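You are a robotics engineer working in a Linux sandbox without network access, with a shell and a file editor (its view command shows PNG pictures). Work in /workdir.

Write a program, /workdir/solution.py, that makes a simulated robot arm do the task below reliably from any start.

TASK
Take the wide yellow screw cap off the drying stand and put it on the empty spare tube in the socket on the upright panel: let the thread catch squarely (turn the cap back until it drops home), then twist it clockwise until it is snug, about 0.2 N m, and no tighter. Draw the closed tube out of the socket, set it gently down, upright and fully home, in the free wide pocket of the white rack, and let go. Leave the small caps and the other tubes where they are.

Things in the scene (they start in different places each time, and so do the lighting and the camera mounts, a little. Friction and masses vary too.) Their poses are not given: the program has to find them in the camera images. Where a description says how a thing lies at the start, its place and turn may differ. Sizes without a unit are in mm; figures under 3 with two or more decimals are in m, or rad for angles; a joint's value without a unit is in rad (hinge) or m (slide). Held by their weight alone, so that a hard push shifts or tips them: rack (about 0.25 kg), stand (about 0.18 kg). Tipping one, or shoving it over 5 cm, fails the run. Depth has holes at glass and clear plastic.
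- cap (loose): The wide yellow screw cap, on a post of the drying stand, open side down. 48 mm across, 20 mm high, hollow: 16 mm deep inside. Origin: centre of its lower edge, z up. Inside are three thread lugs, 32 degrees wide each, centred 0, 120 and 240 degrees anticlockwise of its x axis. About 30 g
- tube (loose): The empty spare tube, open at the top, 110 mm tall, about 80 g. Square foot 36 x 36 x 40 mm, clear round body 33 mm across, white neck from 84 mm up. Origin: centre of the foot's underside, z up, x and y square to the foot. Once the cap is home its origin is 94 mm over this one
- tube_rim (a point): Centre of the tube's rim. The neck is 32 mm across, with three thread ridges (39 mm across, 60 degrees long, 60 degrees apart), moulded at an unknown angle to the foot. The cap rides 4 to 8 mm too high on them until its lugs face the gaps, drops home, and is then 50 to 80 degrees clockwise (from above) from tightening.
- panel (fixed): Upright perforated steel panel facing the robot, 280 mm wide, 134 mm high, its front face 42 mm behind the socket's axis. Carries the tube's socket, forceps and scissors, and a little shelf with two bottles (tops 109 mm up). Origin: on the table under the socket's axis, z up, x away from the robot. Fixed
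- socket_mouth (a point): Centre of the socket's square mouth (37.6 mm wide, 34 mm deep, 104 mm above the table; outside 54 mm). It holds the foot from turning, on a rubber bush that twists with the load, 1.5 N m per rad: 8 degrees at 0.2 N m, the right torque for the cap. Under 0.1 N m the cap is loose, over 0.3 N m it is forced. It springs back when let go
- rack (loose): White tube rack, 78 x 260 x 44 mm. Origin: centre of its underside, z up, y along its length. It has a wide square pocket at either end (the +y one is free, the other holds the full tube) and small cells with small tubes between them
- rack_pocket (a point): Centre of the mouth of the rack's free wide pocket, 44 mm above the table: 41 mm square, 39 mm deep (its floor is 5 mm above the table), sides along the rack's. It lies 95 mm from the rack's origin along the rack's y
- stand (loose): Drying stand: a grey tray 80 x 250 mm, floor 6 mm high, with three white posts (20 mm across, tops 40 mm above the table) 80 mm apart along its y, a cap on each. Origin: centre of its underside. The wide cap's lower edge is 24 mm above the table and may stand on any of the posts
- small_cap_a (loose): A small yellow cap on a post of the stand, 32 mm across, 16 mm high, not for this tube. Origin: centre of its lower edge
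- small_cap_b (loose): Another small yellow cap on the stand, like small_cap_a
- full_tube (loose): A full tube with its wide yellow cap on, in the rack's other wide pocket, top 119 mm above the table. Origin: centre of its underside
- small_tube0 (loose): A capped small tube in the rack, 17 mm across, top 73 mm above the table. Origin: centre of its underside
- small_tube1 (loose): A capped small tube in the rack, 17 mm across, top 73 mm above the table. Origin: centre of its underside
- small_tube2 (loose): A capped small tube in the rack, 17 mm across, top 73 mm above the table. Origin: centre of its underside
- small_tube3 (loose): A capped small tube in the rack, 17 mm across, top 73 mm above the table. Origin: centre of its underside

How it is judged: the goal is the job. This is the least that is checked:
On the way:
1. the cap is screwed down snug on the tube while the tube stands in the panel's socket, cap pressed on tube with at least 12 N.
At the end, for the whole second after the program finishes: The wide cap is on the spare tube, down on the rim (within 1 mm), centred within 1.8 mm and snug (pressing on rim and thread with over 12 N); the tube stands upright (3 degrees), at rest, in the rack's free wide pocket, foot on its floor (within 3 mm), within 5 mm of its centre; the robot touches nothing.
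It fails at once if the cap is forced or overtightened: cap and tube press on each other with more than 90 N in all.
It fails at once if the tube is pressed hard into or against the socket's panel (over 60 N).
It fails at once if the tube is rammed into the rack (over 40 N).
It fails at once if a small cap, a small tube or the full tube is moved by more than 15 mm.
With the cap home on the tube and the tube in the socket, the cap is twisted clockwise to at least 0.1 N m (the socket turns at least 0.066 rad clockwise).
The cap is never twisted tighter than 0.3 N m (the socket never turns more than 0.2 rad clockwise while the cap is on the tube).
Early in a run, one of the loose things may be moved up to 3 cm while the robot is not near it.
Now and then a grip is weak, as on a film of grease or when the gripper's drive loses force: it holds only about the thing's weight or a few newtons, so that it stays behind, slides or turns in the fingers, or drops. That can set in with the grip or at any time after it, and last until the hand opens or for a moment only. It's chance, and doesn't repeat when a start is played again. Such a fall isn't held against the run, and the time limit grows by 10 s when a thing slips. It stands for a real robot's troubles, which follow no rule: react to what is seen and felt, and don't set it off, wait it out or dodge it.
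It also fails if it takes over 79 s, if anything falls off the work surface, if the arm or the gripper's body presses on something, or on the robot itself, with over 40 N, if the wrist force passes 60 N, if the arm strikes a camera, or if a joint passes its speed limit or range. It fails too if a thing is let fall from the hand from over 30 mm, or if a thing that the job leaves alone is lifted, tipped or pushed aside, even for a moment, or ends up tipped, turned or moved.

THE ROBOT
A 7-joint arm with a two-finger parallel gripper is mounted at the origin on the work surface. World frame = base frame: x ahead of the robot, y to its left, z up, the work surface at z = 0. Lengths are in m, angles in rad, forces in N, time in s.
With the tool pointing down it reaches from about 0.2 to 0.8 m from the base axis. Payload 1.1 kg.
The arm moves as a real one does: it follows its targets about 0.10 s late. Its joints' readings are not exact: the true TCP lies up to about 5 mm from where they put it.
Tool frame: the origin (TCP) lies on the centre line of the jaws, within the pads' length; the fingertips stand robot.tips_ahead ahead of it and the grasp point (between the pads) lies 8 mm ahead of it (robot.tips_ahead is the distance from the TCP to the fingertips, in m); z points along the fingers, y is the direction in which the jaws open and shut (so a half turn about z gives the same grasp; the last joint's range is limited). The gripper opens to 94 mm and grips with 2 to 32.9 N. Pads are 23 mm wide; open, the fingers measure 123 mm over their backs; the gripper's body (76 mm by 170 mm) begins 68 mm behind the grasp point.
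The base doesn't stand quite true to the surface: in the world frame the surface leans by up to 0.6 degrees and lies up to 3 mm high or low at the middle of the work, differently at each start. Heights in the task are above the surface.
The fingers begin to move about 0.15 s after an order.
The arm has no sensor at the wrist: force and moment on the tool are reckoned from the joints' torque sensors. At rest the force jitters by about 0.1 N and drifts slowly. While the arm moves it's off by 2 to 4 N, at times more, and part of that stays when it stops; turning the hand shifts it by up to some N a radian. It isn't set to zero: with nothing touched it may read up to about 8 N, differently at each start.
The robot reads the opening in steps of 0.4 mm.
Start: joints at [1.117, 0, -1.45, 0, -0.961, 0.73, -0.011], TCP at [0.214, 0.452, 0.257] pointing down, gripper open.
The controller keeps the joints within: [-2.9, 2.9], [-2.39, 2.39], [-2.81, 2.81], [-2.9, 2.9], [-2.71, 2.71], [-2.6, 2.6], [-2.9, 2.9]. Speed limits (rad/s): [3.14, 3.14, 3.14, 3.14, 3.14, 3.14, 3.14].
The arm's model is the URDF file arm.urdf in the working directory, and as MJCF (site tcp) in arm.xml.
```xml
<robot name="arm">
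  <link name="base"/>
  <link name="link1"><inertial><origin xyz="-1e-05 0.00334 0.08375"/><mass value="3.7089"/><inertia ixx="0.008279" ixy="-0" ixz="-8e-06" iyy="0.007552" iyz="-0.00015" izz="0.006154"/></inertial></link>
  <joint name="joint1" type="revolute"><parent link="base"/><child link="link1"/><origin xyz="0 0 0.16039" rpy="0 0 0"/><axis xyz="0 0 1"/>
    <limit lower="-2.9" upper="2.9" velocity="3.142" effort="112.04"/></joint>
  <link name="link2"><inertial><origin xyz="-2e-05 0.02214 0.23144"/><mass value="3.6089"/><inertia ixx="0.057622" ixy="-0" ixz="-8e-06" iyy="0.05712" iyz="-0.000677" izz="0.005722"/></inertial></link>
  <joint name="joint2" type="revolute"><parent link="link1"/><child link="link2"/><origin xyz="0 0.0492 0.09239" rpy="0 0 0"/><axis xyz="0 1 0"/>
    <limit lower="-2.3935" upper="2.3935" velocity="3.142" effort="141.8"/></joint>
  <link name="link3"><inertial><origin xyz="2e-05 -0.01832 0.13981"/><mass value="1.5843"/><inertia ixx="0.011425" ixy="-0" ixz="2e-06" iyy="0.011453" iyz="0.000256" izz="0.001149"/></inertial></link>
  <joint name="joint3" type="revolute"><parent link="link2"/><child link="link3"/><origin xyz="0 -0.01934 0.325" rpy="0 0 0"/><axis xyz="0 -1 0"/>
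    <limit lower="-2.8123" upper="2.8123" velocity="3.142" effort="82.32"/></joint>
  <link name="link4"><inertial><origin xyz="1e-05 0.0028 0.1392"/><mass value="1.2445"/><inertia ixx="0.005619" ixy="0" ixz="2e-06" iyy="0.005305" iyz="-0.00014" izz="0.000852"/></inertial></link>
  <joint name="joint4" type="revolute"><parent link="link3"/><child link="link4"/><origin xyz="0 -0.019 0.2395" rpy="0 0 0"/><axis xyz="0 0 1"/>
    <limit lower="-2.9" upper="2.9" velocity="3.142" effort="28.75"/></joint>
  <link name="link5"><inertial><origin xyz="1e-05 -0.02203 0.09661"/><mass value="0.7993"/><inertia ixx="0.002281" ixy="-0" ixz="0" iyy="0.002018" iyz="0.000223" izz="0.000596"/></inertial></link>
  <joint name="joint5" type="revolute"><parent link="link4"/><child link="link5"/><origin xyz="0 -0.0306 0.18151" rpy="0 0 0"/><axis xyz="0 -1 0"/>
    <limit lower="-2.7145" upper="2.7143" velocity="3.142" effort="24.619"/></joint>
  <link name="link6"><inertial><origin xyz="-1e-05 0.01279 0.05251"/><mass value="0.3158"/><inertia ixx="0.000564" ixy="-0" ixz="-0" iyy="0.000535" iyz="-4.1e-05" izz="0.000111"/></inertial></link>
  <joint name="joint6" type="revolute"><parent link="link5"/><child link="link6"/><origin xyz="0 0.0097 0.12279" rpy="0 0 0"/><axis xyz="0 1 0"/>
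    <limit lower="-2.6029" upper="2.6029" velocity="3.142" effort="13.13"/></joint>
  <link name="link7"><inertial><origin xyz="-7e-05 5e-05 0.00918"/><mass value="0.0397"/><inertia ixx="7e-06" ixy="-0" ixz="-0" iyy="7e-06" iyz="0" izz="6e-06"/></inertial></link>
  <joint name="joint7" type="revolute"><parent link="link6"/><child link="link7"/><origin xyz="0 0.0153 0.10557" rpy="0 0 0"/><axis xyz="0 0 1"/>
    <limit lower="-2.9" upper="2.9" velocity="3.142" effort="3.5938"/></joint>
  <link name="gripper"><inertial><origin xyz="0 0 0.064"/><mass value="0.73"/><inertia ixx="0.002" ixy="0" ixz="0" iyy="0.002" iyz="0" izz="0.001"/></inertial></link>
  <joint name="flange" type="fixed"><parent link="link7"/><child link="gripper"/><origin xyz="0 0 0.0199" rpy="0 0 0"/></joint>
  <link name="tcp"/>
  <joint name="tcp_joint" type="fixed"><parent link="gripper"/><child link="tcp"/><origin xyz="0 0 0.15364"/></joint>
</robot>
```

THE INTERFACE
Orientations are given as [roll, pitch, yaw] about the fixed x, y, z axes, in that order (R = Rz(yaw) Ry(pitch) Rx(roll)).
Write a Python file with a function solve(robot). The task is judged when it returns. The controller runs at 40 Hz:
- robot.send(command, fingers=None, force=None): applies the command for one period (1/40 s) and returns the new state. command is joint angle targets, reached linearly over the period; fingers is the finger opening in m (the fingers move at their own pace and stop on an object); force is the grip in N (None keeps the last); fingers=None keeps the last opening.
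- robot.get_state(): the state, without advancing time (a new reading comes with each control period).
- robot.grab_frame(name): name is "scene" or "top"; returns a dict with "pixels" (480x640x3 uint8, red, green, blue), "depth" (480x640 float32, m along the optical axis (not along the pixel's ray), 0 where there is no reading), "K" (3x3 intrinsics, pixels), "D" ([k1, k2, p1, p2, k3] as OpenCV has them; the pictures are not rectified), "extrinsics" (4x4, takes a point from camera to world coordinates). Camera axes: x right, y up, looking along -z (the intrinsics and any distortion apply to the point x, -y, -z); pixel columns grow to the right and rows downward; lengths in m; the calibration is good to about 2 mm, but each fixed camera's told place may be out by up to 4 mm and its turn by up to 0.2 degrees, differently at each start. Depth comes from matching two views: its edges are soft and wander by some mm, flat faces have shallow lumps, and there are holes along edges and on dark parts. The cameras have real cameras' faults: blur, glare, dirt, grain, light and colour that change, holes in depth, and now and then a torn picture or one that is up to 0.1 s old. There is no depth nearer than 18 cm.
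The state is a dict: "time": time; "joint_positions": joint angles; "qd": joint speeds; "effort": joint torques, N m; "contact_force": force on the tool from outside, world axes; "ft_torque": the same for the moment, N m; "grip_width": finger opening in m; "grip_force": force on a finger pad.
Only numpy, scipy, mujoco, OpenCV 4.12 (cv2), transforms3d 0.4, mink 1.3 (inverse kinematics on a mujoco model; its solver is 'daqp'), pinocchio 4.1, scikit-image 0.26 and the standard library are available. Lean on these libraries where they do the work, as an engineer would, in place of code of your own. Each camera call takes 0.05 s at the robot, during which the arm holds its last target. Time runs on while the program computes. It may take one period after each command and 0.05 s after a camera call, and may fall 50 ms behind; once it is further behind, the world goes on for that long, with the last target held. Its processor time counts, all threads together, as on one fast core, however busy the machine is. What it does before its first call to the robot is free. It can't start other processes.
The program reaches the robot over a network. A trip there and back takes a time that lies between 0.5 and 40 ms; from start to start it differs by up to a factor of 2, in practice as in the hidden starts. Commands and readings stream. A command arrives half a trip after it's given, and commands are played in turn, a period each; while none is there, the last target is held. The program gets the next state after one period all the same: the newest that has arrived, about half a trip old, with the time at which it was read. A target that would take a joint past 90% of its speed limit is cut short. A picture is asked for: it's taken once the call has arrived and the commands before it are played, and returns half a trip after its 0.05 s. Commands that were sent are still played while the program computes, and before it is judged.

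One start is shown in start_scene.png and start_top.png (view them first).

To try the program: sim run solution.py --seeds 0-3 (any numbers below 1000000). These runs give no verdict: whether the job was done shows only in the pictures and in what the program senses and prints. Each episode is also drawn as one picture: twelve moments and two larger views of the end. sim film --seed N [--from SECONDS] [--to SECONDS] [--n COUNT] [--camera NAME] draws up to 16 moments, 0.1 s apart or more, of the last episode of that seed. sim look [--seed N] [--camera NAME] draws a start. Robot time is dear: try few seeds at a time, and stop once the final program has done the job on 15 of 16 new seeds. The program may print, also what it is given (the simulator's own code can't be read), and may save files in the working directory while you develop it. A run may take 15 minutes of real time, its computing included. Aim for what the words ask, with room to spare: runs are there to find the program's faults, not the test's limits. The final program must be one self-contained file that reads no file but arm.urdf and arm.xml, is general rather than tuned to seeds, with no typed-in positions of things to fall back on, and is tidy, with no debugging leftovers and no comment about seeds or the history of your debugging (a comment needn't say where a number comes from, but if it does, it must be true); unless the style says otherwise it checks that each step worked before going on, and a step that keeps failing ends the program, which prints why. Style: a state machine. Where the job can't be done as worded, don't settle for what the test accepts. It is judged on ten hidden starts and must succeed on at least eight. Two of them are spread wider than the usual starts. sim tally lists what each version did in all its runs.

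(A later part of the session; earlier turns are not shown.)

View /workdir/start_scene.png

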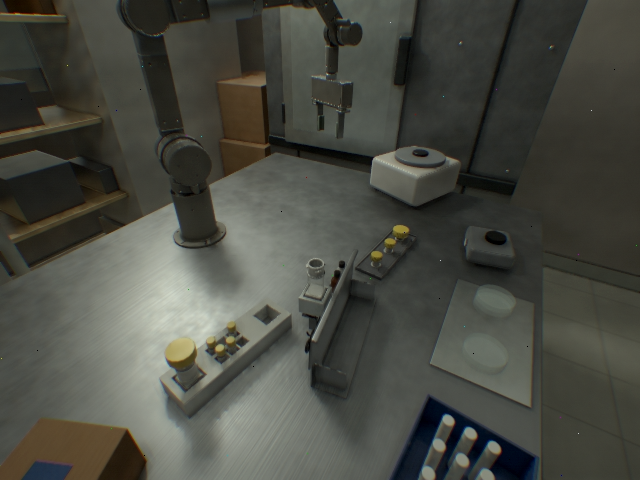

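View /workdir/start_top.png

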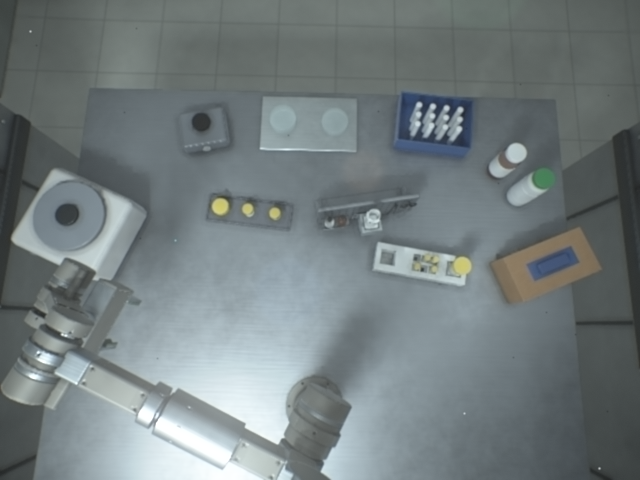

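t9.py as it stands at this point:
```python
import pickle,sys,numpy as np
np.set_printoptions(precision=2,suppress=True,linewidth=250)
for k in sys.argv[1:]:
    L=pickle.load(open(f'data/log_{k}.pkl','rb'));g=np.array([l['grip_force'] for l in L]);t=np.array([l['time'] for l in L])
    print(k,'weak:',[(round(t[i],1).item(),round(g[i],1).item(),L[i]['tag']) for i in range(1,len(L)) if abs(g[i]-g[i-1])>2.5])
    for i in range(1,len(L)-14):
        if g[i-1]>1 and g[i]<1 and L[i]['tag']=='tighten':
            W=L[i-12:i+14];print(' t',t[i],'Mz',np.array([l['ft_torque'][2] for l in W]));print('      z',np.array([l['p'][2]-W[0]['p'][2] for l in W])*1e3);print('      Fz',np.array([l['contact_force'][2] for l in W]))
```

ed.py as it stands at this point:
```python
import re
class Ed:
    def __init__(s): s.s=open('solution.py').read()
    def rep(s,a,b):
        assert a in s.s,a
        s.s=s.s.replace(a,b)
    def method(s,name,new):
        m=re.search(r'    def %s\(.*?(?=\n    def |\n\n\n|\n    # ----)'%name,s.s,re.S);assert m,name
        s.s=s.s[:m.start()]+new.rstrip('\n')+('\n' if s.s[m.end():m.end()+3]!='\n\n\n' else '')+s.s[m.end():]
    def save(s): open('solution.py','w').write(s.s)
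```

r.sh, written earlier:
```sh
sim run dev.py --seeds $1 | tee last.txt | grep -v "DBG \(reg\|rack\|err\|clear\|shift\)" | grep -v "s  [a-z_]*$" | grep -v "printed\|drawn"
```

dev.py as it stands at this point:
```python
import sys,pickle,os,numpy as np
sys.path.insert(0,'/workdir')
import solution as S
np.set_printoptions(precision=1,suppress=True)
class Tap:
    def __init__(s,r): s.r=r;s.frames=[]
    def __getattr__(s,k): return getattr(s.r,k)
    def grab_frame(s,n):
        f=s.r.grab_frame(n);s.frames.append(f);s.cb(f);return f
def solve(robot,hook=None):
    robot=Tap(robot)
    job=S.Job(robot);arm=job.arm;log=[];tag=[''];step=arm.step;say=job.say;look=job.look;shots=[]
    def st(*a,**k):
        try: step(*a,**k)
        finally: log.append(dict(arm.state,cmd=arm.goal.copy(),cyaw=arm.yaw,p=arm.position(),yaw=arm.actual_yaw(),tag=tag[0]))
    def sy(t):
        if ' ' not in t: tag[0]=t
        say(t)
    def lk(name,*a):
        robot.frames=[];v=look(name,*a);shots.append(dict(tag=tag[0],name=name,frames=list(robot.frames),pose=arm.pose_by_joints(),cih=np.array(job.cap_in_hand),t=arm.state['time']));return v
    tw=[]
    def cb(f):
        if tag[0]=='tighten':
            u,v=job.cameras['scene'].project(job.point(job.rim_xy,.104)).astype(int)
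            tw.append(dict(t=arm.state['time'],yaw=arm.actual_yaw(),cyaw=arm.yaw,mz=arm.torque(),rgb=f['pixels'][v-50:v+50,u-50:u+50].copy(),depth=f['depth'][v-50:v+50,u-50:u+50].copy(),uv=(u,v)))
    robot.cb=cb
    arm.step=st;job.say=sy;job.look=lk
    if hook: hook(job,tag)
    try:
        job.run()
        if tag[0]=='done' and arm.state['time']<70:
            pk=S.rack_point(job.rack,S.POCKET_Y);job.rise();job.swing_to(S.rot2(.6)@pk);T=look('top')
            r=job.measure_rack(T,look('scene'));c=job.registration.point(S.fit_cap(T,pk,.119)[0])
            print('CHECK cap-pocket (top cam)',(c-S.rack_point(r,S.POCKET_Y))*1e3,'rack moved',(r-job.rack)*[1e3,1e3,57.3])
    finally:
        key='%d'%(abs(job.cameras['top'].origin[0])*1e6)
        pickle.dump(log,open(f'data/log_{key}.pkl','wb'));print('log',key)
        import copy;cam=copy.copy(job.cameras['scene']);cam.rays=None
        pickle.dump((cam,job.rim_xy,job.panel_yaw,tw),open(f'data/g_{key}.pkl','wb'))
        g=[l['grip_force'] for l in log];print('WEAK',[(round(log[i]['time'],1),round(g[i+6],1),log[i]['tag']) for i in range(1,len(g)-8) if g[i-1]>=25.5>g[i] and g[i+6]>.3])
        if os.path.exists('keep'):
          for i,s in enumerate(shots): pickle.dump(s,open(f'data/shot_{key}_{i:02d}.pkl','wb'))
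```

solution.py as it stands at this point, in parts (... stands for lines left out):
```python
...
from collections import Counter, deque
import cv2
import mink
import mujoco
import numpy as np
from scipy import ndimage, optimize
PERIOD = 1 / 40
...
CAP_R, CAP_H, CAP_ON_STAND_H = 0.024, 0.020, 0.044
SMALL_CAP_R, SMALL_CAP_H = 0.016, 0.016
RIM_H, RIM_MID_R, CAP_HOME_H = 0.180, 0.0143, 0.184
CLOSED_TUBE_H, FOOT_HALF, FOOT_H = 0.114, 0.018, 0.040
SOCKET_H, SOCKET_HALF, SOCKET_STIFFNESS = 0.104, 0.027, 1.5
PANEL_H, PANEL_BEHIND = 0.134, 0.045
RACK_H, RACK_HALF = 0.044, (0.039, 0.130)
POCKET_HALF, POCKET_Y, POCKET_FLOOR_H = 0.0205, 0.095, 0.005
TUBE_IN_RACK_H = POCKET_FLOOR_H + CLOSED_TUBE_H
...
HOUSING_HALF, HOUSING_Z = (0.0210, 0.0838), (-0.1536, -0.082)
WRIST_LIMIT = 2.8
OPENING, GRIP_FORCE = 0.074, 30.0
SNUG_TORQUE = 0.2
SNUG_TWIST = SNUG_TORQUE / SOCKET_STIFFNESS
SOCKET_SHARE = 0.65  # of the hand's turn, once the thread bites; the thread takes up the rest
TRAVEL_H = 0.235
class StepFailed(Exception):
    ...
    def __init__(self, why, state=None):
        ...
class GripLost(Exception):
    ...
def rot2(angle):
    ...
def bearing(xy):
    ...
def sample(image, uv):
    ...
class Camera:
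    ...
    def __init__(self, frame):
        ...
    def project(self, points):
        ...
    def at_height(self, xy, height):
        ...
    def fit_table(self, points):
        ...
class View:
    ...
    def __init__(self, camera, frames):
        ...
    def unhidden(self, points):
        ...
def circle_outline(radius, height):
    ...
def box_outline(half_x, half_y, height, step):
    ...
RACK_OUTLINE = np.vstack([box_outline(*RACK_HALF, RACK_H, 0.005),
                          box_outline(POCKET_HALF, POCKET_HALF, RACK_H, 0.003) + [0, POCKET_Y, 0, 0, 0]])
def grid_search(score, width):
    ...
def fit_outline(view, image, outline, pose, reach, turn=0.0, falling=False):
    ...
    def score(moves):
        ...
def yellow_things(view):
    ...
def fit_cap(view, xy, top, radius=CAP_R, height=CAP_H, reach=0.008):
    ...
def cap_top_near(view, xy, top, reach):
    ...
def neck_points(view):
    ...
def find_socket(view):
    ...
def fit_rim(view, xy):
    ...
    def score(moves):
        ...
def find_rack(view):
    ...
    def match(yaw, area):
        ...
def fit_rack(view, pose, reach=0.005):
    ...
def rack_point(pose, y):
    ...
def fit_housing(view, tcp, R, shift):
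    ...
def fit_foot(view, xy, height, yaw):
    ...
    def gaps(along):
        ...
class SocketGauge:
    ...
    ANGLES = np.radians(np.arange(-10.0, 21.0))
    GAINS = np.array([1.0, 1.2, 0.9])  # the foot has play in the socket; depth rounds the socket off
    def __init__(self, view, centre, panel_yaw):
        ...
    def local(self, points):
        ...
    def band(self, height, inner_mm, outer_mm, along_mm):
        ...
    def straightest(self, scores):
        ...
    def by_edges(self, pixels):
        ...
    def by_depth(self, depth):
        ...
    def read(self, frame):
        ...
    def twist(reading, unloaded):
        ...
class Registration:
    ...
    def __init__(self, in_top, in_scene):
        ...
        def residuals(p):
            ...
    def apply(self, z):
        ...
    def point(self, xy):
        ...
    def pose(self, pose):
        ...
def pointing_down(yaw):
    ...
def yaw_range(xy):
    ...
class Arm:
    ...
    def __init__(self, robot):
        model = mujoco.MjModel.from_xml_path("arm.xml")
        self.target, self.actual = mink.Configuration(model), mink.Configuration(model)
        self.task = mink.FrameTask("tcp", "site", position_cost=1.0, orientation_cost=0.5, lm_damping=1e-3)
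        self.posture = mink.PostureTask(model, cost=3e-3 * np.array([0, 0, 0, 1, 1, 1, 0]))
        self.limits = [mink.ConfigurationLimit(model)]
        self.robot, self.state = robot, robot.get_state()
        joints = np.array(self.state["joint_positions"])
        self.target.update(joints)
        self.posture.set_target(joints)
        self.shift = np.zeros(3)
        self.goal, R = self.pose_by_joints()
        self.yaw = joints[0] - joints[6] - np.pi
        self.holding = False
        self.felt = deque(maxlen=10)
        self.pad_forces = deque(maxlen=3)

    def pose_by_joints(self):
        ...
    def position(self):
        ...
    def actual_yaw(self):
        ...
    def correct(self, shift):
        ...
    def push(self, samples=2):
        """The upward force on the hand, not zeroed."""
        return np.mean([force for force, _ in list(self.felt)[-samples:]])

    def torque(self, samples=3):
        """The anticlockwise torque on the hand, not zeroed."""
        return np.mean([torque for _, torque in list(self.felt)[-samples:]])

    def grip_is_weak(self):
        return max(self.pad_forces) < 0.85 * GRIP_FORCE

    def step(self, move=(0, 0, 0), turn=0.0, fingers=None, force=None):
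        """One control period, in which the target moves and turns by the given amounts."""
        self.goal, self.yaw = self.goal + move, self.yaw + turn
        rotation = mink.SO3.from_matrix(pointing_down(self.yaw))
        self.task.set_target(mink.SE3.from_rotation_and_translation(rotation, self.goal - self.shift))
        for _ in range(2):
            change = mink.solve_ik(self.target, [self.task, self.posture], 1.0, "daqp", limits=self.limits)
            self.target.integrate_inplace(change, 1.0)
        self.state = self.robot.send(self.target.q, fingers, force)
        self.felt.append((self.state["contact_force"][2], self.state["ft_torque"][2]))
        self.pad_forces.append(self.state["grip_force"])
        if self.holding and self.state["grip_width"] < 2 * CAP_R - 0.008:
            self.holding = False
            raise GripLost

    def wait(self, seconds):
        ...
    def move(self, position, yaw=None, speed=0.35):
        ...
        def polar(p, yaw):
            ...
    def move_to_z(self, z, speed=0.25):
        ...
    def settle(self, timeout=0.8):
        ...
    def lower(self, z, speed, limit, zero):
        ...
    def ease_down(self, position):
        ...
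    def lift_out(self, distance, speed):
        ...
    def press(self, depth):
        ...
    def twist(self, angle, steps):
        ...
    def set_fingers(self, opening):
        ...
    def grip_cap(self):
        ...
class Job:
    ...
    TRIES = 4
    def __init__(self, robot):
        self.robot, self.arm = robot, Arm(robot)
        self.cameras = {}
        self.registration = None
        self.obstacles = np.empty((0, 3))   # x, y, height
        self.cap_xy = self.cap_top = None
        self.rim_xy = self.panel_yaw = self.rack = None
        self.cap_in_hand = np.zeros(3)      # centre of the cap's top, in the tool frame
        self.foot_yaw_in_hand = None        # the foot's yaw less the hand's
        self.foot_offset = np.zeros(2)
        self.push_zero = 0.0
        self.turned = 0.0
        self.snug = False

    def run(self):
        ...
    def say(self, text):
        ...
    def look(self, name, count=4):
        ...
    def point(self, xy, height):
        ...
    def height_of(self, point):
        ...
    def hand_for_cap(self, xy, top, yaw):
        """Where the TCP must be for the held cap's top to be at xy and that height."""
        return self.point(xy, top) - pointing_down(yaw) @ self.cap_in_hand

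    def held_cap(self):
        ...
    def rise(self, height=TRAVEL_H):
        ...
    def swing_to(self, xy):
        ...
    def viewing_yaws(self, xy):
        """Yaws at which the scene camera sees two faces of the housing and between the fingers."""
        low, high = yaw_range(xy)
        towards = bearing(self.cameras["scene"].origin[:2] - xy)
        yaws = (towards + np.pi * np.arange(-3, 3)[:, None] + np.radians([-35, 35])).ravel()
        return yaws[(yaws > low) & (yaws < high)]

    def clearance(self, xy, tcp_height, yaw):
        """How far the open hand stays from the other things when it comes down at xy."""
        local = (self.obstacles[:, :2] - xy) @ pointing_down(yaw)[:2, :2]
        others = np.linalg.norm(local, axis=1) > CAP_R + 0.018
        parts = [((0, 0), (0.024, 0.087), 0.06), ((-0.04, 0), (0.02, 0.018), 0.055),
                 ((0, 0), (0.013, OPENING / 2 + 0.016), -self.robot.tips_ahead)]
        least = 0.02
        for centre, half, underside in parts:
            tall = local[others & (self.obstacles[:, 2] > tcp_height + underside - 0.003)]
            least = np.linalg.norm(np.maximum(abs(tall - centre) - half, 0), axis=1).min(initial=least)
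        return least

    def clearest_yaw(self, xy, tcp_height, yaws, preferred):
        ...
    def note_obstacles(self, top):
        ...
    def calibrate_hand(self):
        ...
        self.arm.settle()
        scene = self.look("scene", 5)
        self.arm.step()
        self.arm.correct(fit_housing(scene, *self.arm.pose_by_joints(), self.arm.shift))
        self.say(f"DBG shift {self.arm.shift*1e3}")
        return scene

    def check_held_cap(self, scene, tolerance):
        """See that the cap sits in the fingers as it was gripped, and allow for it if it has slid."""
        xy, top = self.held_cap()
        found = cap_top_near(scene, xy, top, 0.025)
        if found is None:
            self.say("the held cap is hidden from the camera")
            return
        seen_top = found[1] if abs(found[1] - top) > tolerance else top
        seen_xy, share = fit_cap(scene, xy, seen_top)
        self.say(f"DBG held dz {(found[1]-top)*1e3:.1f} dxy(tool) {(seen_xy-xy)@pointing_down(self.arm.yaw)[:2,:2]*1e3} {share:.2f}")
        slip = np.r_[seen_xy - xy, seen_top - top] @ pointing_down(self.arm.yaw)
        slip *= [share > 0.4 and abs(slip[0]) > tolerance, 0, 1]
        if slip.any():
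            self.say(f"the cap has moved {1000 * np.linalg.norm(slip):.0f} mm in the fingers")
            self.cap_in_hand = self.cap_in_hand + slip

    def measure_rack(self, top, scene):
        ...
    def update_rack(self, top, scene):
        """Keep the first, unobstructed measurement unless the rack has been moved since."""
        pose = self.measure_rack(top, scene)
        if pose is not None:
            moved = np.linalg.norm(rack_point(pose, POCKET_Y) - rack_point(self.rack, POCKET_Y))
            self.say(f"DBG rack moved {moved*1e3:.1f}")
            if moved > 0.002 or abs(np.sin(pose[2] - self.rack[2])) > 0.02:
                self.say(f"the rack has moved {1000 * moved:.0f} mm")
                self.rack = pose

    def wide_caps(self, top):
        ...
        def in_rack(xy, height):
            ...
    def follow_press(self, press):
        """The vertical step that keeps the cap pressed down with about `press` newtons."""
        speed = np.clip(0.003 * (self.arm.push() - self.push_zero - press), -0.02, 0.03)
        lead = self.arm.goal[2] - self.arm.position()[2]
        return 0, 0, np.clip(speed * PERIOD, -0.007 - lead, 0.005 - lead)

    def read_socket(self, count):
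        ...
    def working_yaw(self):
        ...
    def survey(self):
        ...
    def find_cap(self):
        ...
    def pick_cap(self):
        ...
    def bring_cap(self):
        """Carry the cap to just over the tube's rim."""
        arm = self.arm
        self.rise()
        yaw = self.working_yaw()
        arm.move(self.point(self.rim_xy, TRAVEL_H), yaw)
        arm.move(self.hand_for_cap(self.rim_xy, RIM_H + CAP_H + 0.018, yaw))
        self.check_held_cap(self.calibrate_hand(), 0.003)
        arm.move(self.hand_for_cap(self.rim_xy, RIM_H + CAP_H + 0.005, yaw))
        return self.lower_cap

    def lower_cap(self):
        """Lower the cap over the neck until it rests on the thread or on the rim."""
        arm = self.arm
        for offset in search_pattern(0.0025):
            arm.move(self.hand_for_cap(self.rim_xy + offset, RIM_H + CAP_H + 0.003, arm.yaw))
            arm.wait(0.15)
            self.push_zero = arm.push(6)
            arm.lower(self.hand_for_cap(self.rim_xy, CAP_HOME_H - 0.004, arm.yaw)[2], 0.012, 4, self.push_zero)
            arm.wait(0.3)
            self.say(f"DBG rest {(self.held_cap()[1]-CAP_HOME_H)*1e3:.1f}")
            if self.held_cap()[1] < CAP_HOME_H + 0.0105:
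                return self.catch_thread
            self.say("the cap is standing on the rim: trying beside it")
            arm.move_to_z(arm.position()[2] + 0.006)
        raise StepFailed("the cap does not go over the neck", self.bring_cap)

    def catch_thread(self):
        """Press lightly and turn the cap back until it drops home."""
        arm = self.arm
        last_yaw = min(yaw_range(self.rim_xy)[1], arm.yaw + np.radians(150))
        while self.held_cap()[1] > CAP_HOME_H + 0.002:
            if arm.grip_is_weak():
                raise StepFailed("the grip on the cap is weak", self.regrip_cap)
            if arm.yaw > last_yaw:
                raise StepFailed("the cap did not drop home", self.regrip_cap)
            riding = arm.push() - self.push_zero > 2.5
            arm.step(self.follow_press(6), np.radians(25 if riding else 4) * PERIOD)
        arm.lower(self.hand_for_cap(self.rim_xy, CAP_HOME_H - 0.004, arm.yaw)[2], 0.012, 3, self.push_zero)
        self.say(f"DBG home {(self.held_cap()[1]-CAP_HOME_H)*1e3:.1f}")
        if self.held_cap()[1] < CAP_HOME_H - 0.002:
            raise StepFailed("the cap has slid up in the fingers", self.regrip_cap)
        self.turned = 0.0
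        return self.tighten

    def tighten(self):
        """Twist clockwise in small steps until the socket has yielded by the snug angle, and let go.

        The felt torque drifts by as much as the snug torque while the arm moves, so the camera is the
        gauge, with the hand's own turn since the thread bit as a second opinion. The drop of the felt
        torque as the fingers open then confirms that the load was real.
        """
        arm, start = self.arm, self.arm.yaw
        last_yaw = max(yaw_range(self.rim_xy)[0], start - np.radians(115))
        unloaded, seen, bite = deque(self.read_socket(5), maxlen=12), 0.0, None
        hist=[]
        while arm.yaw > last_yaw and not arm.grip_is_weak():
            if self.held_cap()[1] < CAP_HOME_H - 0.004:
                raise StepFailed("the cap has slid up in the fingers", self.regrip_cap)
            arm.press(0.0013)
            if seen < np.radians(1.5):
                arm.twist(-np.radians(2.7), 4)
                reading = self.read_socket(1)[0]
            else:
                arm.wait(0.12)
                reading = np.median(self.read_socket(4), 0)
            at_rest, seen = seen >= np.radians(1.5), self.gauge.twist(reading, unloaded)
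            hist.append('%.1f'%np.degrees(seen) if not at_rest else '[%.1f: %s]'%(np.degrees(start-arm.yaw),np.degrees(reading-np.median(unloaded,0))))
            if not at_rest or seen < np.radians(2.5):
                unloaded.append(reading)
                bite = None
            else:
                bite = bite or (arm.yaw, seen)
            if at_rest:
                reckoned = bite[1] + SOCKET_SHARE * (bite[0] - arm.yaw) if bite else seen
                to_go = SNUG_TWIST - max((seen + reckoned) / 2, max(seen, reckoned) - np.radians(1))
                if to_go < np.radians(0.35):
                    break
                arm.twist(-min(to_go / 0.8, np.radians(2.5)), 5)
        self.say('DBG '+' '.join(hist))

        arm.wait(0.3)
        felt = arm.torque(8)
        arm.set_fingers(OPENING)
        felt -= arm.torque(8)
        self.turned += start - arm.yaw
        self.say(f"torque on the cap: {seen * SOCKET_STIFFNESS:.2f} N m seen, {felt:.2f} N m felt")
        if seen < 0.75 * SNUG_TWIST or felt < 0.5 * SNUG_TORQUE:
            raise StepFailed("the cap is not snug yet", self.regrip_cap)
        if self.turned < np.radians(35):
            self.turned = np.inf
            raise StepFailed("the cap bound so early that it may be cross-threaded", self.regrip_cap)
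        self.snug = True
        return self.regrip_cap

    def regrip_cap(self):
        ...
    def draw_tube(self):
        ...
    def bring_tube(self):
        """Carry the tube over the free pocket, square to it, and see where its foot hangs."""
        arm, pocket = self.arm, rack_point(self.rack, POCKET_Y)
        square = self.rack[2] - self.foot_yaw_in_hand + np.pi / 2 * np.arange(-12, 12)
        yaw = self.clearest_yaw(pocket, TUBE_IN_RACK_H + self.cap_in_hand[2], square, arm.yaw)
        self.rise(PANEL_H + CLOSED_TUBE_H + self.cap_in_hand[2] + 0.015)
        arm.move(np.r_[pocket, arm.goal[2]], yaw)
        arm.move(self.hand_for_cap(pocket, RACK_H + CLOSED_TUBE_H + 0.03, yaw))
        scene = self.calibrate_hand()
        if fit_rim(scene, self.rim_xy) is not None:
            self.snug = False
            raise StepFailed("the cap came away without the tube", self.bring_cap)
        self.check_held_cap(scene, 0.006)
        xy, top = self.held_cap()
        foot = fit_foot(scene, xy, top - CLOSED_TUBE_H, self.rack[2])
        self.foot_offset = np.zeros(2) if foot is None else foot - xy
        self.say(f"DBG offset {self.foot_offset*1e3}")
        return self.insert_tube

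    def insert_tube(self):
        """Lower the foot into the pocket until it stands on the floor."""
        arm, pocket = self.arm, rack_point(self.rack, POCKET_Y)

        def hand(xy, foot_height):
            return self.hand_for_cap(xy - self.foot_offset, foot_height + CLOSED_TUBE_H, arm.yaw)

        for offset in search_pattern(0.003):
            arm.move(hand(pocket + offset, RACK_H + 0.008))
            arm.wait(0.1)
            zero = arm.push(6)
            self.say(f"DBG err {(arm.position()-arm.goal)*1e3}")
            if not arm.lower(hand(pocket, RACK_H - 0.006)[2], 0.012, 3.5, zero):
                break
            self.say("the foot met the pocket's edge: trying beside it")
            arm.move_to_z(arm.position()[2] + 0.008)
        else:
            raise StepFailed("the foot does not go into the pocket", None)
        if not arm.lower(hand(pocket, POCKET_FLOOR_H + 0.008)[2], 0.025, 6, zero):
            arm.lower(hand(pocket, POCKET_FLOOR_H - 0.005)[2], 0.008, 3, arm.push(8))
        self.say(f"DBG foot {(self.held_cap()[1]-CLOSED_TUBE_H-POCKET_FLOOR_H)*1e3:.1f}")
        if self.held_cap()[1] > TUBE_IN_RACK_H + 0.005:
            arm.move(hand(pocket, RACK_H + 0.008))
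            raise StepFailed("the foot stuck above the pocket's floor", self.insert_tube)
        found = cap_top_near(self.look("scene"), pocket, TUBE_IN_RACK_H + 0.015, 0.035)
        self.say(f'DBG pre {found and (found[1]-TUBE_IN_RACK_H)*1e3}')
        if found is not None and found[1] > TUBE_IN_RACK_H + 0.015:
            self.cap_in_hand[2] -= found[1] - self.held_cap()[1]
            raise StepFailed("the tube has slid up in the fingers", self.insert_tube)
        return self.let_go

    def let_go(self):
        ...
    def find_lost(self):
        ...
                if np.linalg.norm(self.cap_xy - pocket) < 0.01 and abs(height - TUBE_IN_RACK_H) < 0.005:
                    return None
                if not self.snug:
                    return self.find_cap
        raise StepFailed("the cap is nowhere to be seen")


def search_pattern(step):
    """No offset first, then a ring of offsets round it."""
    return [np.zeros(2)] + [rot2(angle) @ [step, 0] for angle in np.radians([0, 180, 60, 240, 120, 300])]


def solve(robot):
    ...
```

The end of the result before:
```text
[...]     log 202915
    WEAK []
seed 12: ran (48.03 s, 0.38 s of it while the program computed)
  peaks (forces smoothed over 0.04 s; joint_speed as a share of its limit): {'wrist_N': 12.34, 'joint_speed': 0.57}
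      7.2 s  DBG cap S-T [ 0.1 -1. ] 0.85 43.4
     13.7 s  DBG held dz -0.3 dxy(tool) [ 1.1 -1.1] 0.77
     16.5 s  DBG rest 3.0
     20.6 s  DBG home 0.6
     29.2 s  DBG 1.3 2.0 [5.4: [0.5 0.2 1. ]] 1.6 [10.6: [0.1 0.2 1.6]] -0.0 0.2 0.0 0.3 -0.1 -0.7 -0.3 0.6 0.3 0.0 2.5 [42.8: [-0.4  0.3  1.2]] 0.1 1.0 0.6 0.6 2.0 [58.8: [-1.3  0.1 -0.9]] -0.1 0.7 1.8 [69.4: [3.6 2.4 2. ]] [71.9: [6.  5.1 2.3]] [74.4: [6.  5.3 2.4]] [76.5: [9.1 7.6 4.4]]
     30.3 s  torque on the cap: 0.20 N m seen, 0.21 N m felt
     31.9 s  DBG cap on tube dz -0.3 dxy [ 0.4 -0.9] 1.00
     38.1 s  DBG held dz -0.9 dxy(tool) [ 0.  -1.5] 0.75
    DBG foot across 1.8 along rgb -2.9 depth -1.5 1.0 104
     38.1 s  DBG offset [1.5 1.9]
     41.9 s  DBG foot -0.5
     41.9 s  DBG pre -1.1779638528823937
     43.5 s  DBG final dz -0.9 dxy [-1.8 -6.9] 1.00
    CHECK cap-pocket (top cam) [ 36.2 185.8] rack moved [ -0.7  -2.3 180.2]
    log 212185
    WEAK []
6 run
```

```bash
cd /workdir; python t9.py 245140 | cut -c1-200; grep -A12 "seed 6: ran" last.txt; python plot.py data/log_246785.pkl 4 41
```

View /workdir/p.png

```text
245140 weak: [(8.5, 30.0, 'pick_cap'), (24.7, 8.0, 'tighten'), (24.7, 0.0, 'tighten'), (28.2, 30.0, 'regrip_cap'), (31.5, 8.3, 'tighten'), (31.5, 0.0, 'tighten'), (34.6, 30.0, 'regrip_cap'), (37.8, 8.
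 t 24.7417 Mz [1.21 1.22 1.22 1.21 1.22 1.23 1.2  1.21 1.2  1.2  1.21 1.2  1.08 1.07 1.11 1.13 1.14 1.1  1.1  1.11 1.12 1.12 1.12 1.12 1.1  1.12]
      z [ 0.   -0.01 -0.01 -0.01 -0.02 -0.01 -0.01 -0.01 -0.01 -0.02 -0.02 -0.01 -0.35 -0.54 -0.85 -1.07 -1.21 -1.34 -1.38 -1.43 -1.43 -1.44 -1.44 -1.43 -1.4  -1.37]
      Fz [10.52 10.56 10.55 10.43 10.48 10.51 10.52 10.52 10.54 10.55 10.53  9.94  2.1   3.34  2.8   2.85  2.83  2.6   2.62  2.62  2.69  2.69  2.74  2.82  2.96  2.69]
 t 31.4833 Mz [1.1  1.1  1.09 1.09 1.06 1.08 1.08 1.07 1.1  1.09 1.08 1.07 0.92 0.86 0.87 0.92 1.01 1.01 1.03 1.04 1.05 1.06 1.03 1.05 1.04 1.04]
      z [ 0.   -0.    0.    0.01  0.    0.    0.    0.   -0.    0.    0.   -0.   -0.25 -0.66 -1.19 -1.63 -1.98 -2.22 -2.37 -2.43 -2.46 -2.46 -2.46 -2.46 -2.47 -2.47]
      Fz [7.57 7.57 7.59 7.54 7.53 7.5  7.58 7.5  7.59 7.54 7.56 7.5  2.01 2.18 1.82 2.06 1.87 2.15 2.16 2.3  2.33 2.36 2.39 2.42 2.4  2.41]
 t 37.875 Mz [1.17 1.15 1.15 1.15 1.16 1.14 1.15 1.16 1.15 1.15 1.15 1.14 1.02 1.06 1.1  1.15 1.17 1.07 1.09 1.12 1.07 1.06 1.08 1.07 1.06 1.09]
      z [ 0.   -0.01  0.    0.   -0.   -0.    0.01  0.   -0.    0.   -0.    0.   -0.29 -0.68 -1.19 -1.62 -1.96 -2.18 -2.33 -2.39 -2.41 -2.43 -2.42 -2.42 -2.43 -2.42]
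      Fz [10.88 10.94 10.92 10.93 10.89 10.87 10.81 10.85 10.89 10.9  10.88 10.84  3.09  3.03  1.95  2.13  1.64  1.63  1.5   1.62  1.57  1.52  1.52  1.57  1.49  1.54]
seed 6: ran (55.43 s, 0.3 s of it while the program computed)
  peaks (forces smoothed over 0.04 s; joint_speed as a share of its limit): {'wrist_N': 11.72, 'joint_speed': 0.52}
  printed:
      0.0 s  survey
      0.0 s  DBG reg [[-1.3, -0.0], [0.5, -1.1], [-0.0, 0.3], [0.0, 0.8], [0.1, -0.5], [0.1, 0.3]]
      0.0 s  DBG rack T-S [ 0.6 -0.4] 0.91
      0.0 s  find_cap
      2.2 s  pick_cap
      5.5 s  DBG shift [ 2.7 -6.6  3.7]
      5.5 s  DBG cap S-T [-0.3 -0.5] 1.00 43.0
      5.5 s  DBG clearance 0.02 turn 0.17453292519943298
      8.8 s  bring_cap
     12.9 s  DBG shift [-1.2 -5.4  3. ]
```

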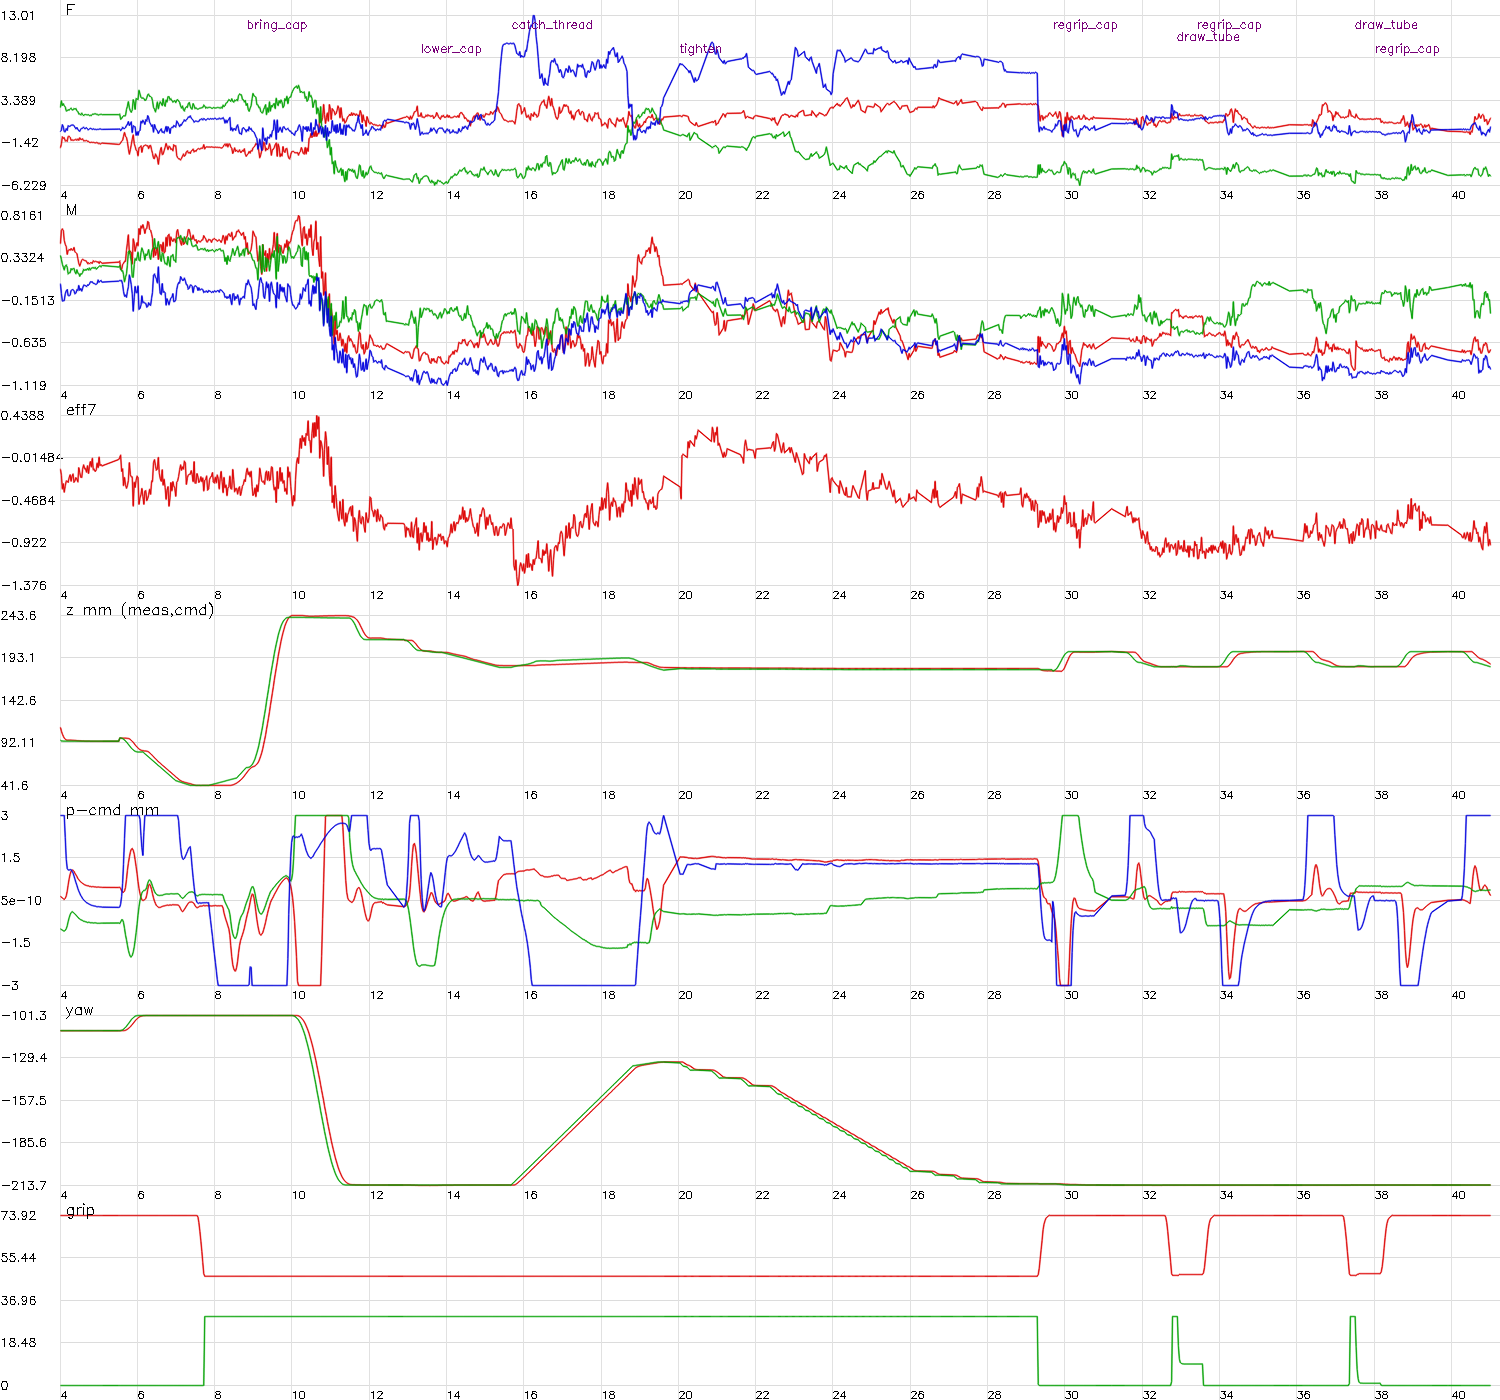

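```bash
cd /workdir; python - <<'E'
from ed import *
e=Ed();rep,method=e.rep,e.method
e.s=e.s.replace("self.cap_in_hand","self.arm.cap_in_hand")
rep("        self.arm.cap_in_hand = np.zeros(3)      # centre of the cap's top, in the tool frame\n","")
rep("        self.holding = False\n        self.felt","        self.holding = False\n        self.cap_in_hand = np.zeros(3)  # centre of the held cap's top, in the tool frame\n        self.felt")
method('torque','');rep("\n\n\n    def grip_is_weak","\n\n    def grip_is_weak") if "\n\n\n    def grip_is_weak" in e.s else None
rep("np.mean([force for force, _ in list(self.felt)[-samples:]])","np.mean(list(self.felt)[-samples:])")
rep("""self.felt.append((self.state["contact_force"][2], self.state["ft_torque"][2]))""","""self.felt.append(self.state["contact_force"][2])""")
method('twist','''    def twist(self, angle, steps=1, rise=0.0):
        """Turn about the held cap's axis, which may lie a little off the hand's."""
        for _ in range(steps):
            orbit = (pointing_down(self.yaw) - pointing_down(self.yaw + angle / steps)) @ self.cap_in_hand
            self.step(orbit + [0, 0, rise / steps], angle / steps)
''')
rep("return 0, 0, np.clip(speed * PERIOD","return np.clip(speed * PERIOD")
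rep("arm.step(self.follow_press(6), np.radians(25 if riding else 4) * PERIOD)","arm.twist(np.radians(25 if riding else 4) * PERIOD, rise=self.follow_press(6))")
a=e.s.index("        arm.wait(0.3)\n        felt =");b=e.s.index("        if self.turned < np.radians(35)")
e.s=e.s[:a]+'''        arm.wait(0.15)
        loaded = np.median(self.read_socket(4), 0)
        arm.set_fingers(OPENING)
        torque, sprung_back = (SOCKET_STIFFNESS * self.gauge.twist(loaded, without_load)
                               for without_load in (unloaded, self.read_socket(4)))
        self.turned += start - arm.yaw
        self.say(f"torque on the cap {torque:.2f} N m, by the socket's spring back {sprung_back:.2f} N m")
        if min(torque, sprung_back) < 0.55 * SNUG_TORQUE or torque + sprung_back < 1.5 * SNUG_TORQUE:
            raise StepFailed("the cap is not snug yet", self.regrip_cap)
'''+e.s[b:]
rep("""The drop of the felt
        torque as the fingers open then confirms that the load was real.""","""The socket's spring
        back as the fingers open then confirms that the load was real.""")
rep("""        slip *= [share > 0.4 and abs(slip[0]) > tolerance, 0, 1]
        if slip.any():
            self.say(f"the cap has moved {1000 * np.linalg.norm(slip):.0f} mm in the fingers")
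            self.arm.cap_in_hand = self.arm.cap_in_hand + slip
""","""        if seen_top != top:
            self.say(f"the cap has slid {1000 * slip[2]:.0f} mm along the fingers")
        self.arm.cap_in_hand = self.arm.cap_in_hand + slip * [trust * (share > 0.4), 0, 1]
""")
rep("def check_held_cap(self, scene, tolerance):","def check_held_cap(self, scene, tolerance, trust):")
rep("self.calibrate_hand(), 0.003)","self.calibrate_hand(), 0.003, 0.7)")
rep("check_held_cap(scene, 0.006)","check_held_cap(scene, 0.006, 0.0)")
rep("""        if pose is not None:
            moved""","""        if pose is not None:
            pose[2] -= np.pi * np.round((pose[2] - self.rack[2]) / np.pi)
            moved""")
rep("""        for offset in search_pattern(0.003):""","""        for offset in self.search_pattern(pocket, 0.003):""")
rep("search_pattern(0.0025)","self.search_pattern(self.rim_xy, 0.0025)")
a=e.s.index("def search_pattern(");b=e.s.index("def solve(")
e.s=e.s[:a]+e.s[b:]
rep('''    def clearance(''','''    def search_pattern(self, xy, step):
        """Offsets to try: none, then along the scene camera's line of sight, where it sees worst, then the rest."""
        sight = bearing(self.cameras["scene"].origin[:2] - xy)
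        return [np.zeros(2)] + [rot2(sight + angle)[:, 0] * step for angle in np.radians([0, 180, 60, 240, 120, 300])]

    def clearance(''')
rep("""raise StepFailed("the foot does not go into the pocket", None)""","""self.rise(PANEL_H + CLOSED_TUBE_H)
            self.update_rack(self.look("top"), self.look("scene"))
            raise StepFailed("the foot does not go into the pocket", self.bring_tube)""")
e.save()
s=open('dev.py').read()
s=s.replace("mz=arm.torque()","mz=arm.state['ft_torque'][2]").replace("job.cap_in_hand","arm.cap_in_hand").replace("r=job.measure_rack(T,look('scene'));","r=job.measure_rack(T,look('scene'));r[2]-=np.pi*round((r[2]-job.rack[2])/np.pi);")
open('dev.py','w').write(s)
E
sh r.sh 10,13-19 | grep -v "cap S-T\|DBG pre\|DBG offset\|cap on tube"
```

```text
seed 10: stopped at 15.20 s: the program stopped with an error, or used up its computing time (15.2 s, 0.14 s of it while the program computed)
  peaks (forces smoothed over 0.04 s; joint_speed as a share of its limit): {'wrist_N': 9.42, 'joint_speed': 0.38}
    Traceback (most recent call last):
      File "/workdir/dev.py", line 30, in solve
        job.run()
        ~~~~~~~^^
      File "/workdir/solution.py", line 647, in run
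        state = state()
      File "/workdir/solution.py", line 927, in catch_thread
        arm.twist(np.radians(25 if riding else 4) * PERIOD, rise=self.follow_press(6))
        ~~~~~~~~~^^^^^^^^^^^^^^^^^^^^^^^^^^^^^^^^^^^^^^^^^^^^^^^^^^^^^^^^^^^^^^^^^^^^^
    TypeError: Arm.twist() got an unexpected keyword argument 'rise'
     12.6 s  DBG held dz -0.5 dxy(tool) [-0.3 -0.7] 0.83
     15.2 s  DBG rest 5.9
    log 245140
    WEAK []
seed 13: stopped at 17.03 s: the program stopped with an error, or used up its computing time (17.03 s, 0.16 s of it while the program computed)
  peaks (forces smoothed over 0.04 s; joint_speed as a share of its limit): {'wrist_N': 8.09, 'joint_speed': 0.37}
    Traceback (most recent call last):
      File "/workdir/dev.py", line 30, in solve
        job.run()
        ~~~~~~~^^
      File "/workdir/solution.py", line 647, in run
        state = state()
      File "/workdir/solution.py", line 956, in tighten
        at_rest, seen = seen >= np.radians(1.5), self.gauge.twist(reading, unloaded)
                                                 ~~~~~~~~~~~~~~~~^^^^^^^^^^^^^^^^^^^
      File "/workdir/solution.py", line 439, in twist
        orbit = (pointing_down(self.yaw) - pointing_down(self.yaw + angle / steps)) @ self.cap_in_hand
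                               ^^^^^^^^
    AttributeError: 'numpy.ndarray' object has no attribute 'yaw'
     13.3 s  DBG held dz -1.2 dxy(tool) [-1.3 -1.4] 0.81
     16.5 s  DBG rest 0.3
     16.5 s  DBG home 0.3
    log 241508
    WEAK []
seed 14: stopped at 14.32 s: the program stopped with an error, or used up its computing time (14.32 s, 0.17 s of it while the program computed)
  peaks (forces smoothed over 0.04 s; joint_speed as a share of its limit): {'wrist_N': 7.77, 'joint_speed': 0.57}
    Traceback (most recent call last):
      File "/workdir/dev.py", line 30, in solve
        job.run()
        ~~~~~~~^^
      File "/workdir/solution.py", line 647, in run
        state = state()
      File "/workdir/solution.py", line 927, in catch_thread
        arm.twist(np.radians(25 if riding else 4) * PERIOD, rise=self.follow_press(6))
        ~~~~~~~~~^^^^^^^^^^^^^^^^^^^^^^^^^^^^^^^^^^^^^^^^^^^^^^^^^^^^^^^^^^^^^^^^^^^^^
    TypeError: Arm.twist() got an unexpected keyword argument 'rise'
     11.6 s  DBG held dz 0.8 dxy(tool) [-5.1 -1.3] 0.79
     14.3 s  DBG rest 3.6
    log 225437
    WEAK []
seed 15: stopped at 14.17 s: the program stopped with an error, or used up its computing time (14.17 s, 0.19 s of it while the program computed)
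  peaks (forces smoothed over 0.04 s; joint_speed as a share of its limit): {'wrist_N': 8.78, 'joint_speed': 0.53}
    Traceback (most recent call last):
      File "/workdir/dev.py", line 30, in solve
        job.run()
        ~~~~~~~^^
      File "/workdir/solution.py", line 647, in run
        state = state()
      File "/workdir/solution.py", line 927, in catch_thread
        arm.twist(np.radians(25 if riding else 4) * PERIOD, rise=self.follow_press(6))
        ~~~~~~~~~^^^^^^^^^^^^^^^^^^^^^^^^^^^^^^^^^^^^^^^^^^^^^^^^^^^^^^^^^^^^^^^^^^^^^
    TypeError: Arm.twist() got an unexpected keyword argument 'rise'
     11.3 s  DBG held dz 0.4 dxy(tool) [-1.2 -0.7] 0.77
     14.2 s  DBG rest 2.2
    log 203862
    WEAK []
seed 16: stopped at 16.05 s: the program stopped with an error, or used up its computing time (16.05 s, 0.21 s of it while the program computed)
  peaks (forces smoothed over 0.04 s; joint_speed as a share of its limit): {'wrist_N': 7.84, 'joint_speed': 0.38}
    Traceback (most recent call last):
      File "/workdir/dev.py", line 30, in solve
        job.run()
        ~~~~~~~^^
      File "/workdir/solution.py", line 647, in run
        state = state()
      File "/workdir/solution.py", line 927, in catch_thread
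        arm.twist(np.radians(25 if riding else 4) * PERIOD, rise=self.follow_press(6))
        ~~~~~~~~~^^^^^^^^^^^^^^^^^^^^^^^^^^^^^^^^^^^^^^^^^^^^^^^^^^^^^^^^^^^^^^^^^^^^^
    TypeError: Arm.twist() got an unexpected keyword argument 'rise'
     13.5 s  DBG held dz 0.6 dxy(tool) [0.2 0.5] 0.79
     16.0 s  DBG rest 5.6
    log 214124
    WEAK []
seed 17: stopped at 14.53 s: the program stopped with an error, or used up its computing time (14.53 s, 0.18 s of it while the program computed)
  peaks (forces smoothed over 0.04 s; joint_speed as a share of its limit): {'wrist_N': 8.39, 'joint_speed': 0.54}
    Traceback (most recent call last):
      File "/workdir/dev.py", line 30, in solve
        job.run()
        ~~~~~~~^^
      File "/workdir/solution.py", line 647, in run
        state = state()
      File "/workdir/solution.py", line 927, in catch_thread
        arm.twist(np.radians(25 if riding else 4) * PERIOD, rise=self.follow_press(6))
        ~~~~~~~~~^^^^^^^^^^^^^^^^^^^^^^^^^^^^^^^^^^^^^^^^^^^^^^^^^^^^^^^^^^^^^^^^^^^^^
    TypeError: Arm.twist() got an unexpected keyword argument 'rise'
     11.9 s  DBG held dz 0.4 dxy(tool) [-1.8 -0.3] 0.81
     14.5 s  DBG rest 5.6
    log 236191
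    WEAK []
seed 18: stopped at 15.56 s: the program stopped with an error, or used up its computing time (15.56 s, 0.17 s of it while the program computed)
  peaks (forces smoothed over 0.04 s; joint_speed as a share of its limit): {'wrist_N': 8.39, 'joint_speed': 0.57}
    Traceback (most recent call last):
      File "/workdir/dev.py", line 30, in solve
        job.run()
        ~~~~~~~^^
      File "/workdir/solution.py", line 647, in run
        state = state()
      File "/workdir/solution.py", line 956, in tighten
        at_rest, seen = seen >= np.radians(1.5), self.gauge.twist(reading, unloaded)
                                                 ~~~~~~~~~~~~~~~~^^^^^^^^^^^^^^^^^^^
      File "/workdir/solution.py", line 439, in twist
        orbit = (pointing_down(self.yaw) - pointing_down(self.yaw + angle / steps)) @ self.cap_in_hand
                               ^^^^^^^^
    AttributeError: 'numpy.ndarray' object has no attribute 'yaw'
     11.9 s  DBG held dz 0.3 dxy(tool) [-5.  -1.1] 0.79
     15.0 s  DBG rest 0.0
     15.0 s  DBG home 0.0
    log 209352
    WEAK []
seed 19: stopped at 15.57 s: the program stopped with an error, or used up its computing time (15.57 s, 0.16 s of it while the program computed)
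  peaks (forces smoothed over 0.04 s; joint_speed as a share of its limit): {'wrist_N': 9.04, 'joint_speed': 0.42}
    Traceback (most recent call last):
      File "/workdir/dev.py", line 30, in solve
        job.run()
        ~~~~~~~^^
      File "/workdir/solution.py", line 647, in run
        state = state()
      File "/workdir/solution.py", line 927, in catch_thread
        arm.twist(np.radians(25 if riding else 4) * PERIOD, rise=self.follow_press(6))
        ~~~~~~~~~^^^^^^^^^^^^^^^^^^^^^^^^^^^^^^^^^^^^^^^^^^^^^^^^^^^^^^^^^^^^^^^^^^^^^
    TypeError: Arm.twist() got an unexpected keyword argument 'rise'
     13.1 s  DBG held dz -0.9 dxy(tool) [-4.6 -1.8] 0.81
     15.6 s  DBG rest 7.5
    log 225215
    WEAK []
8 run
```

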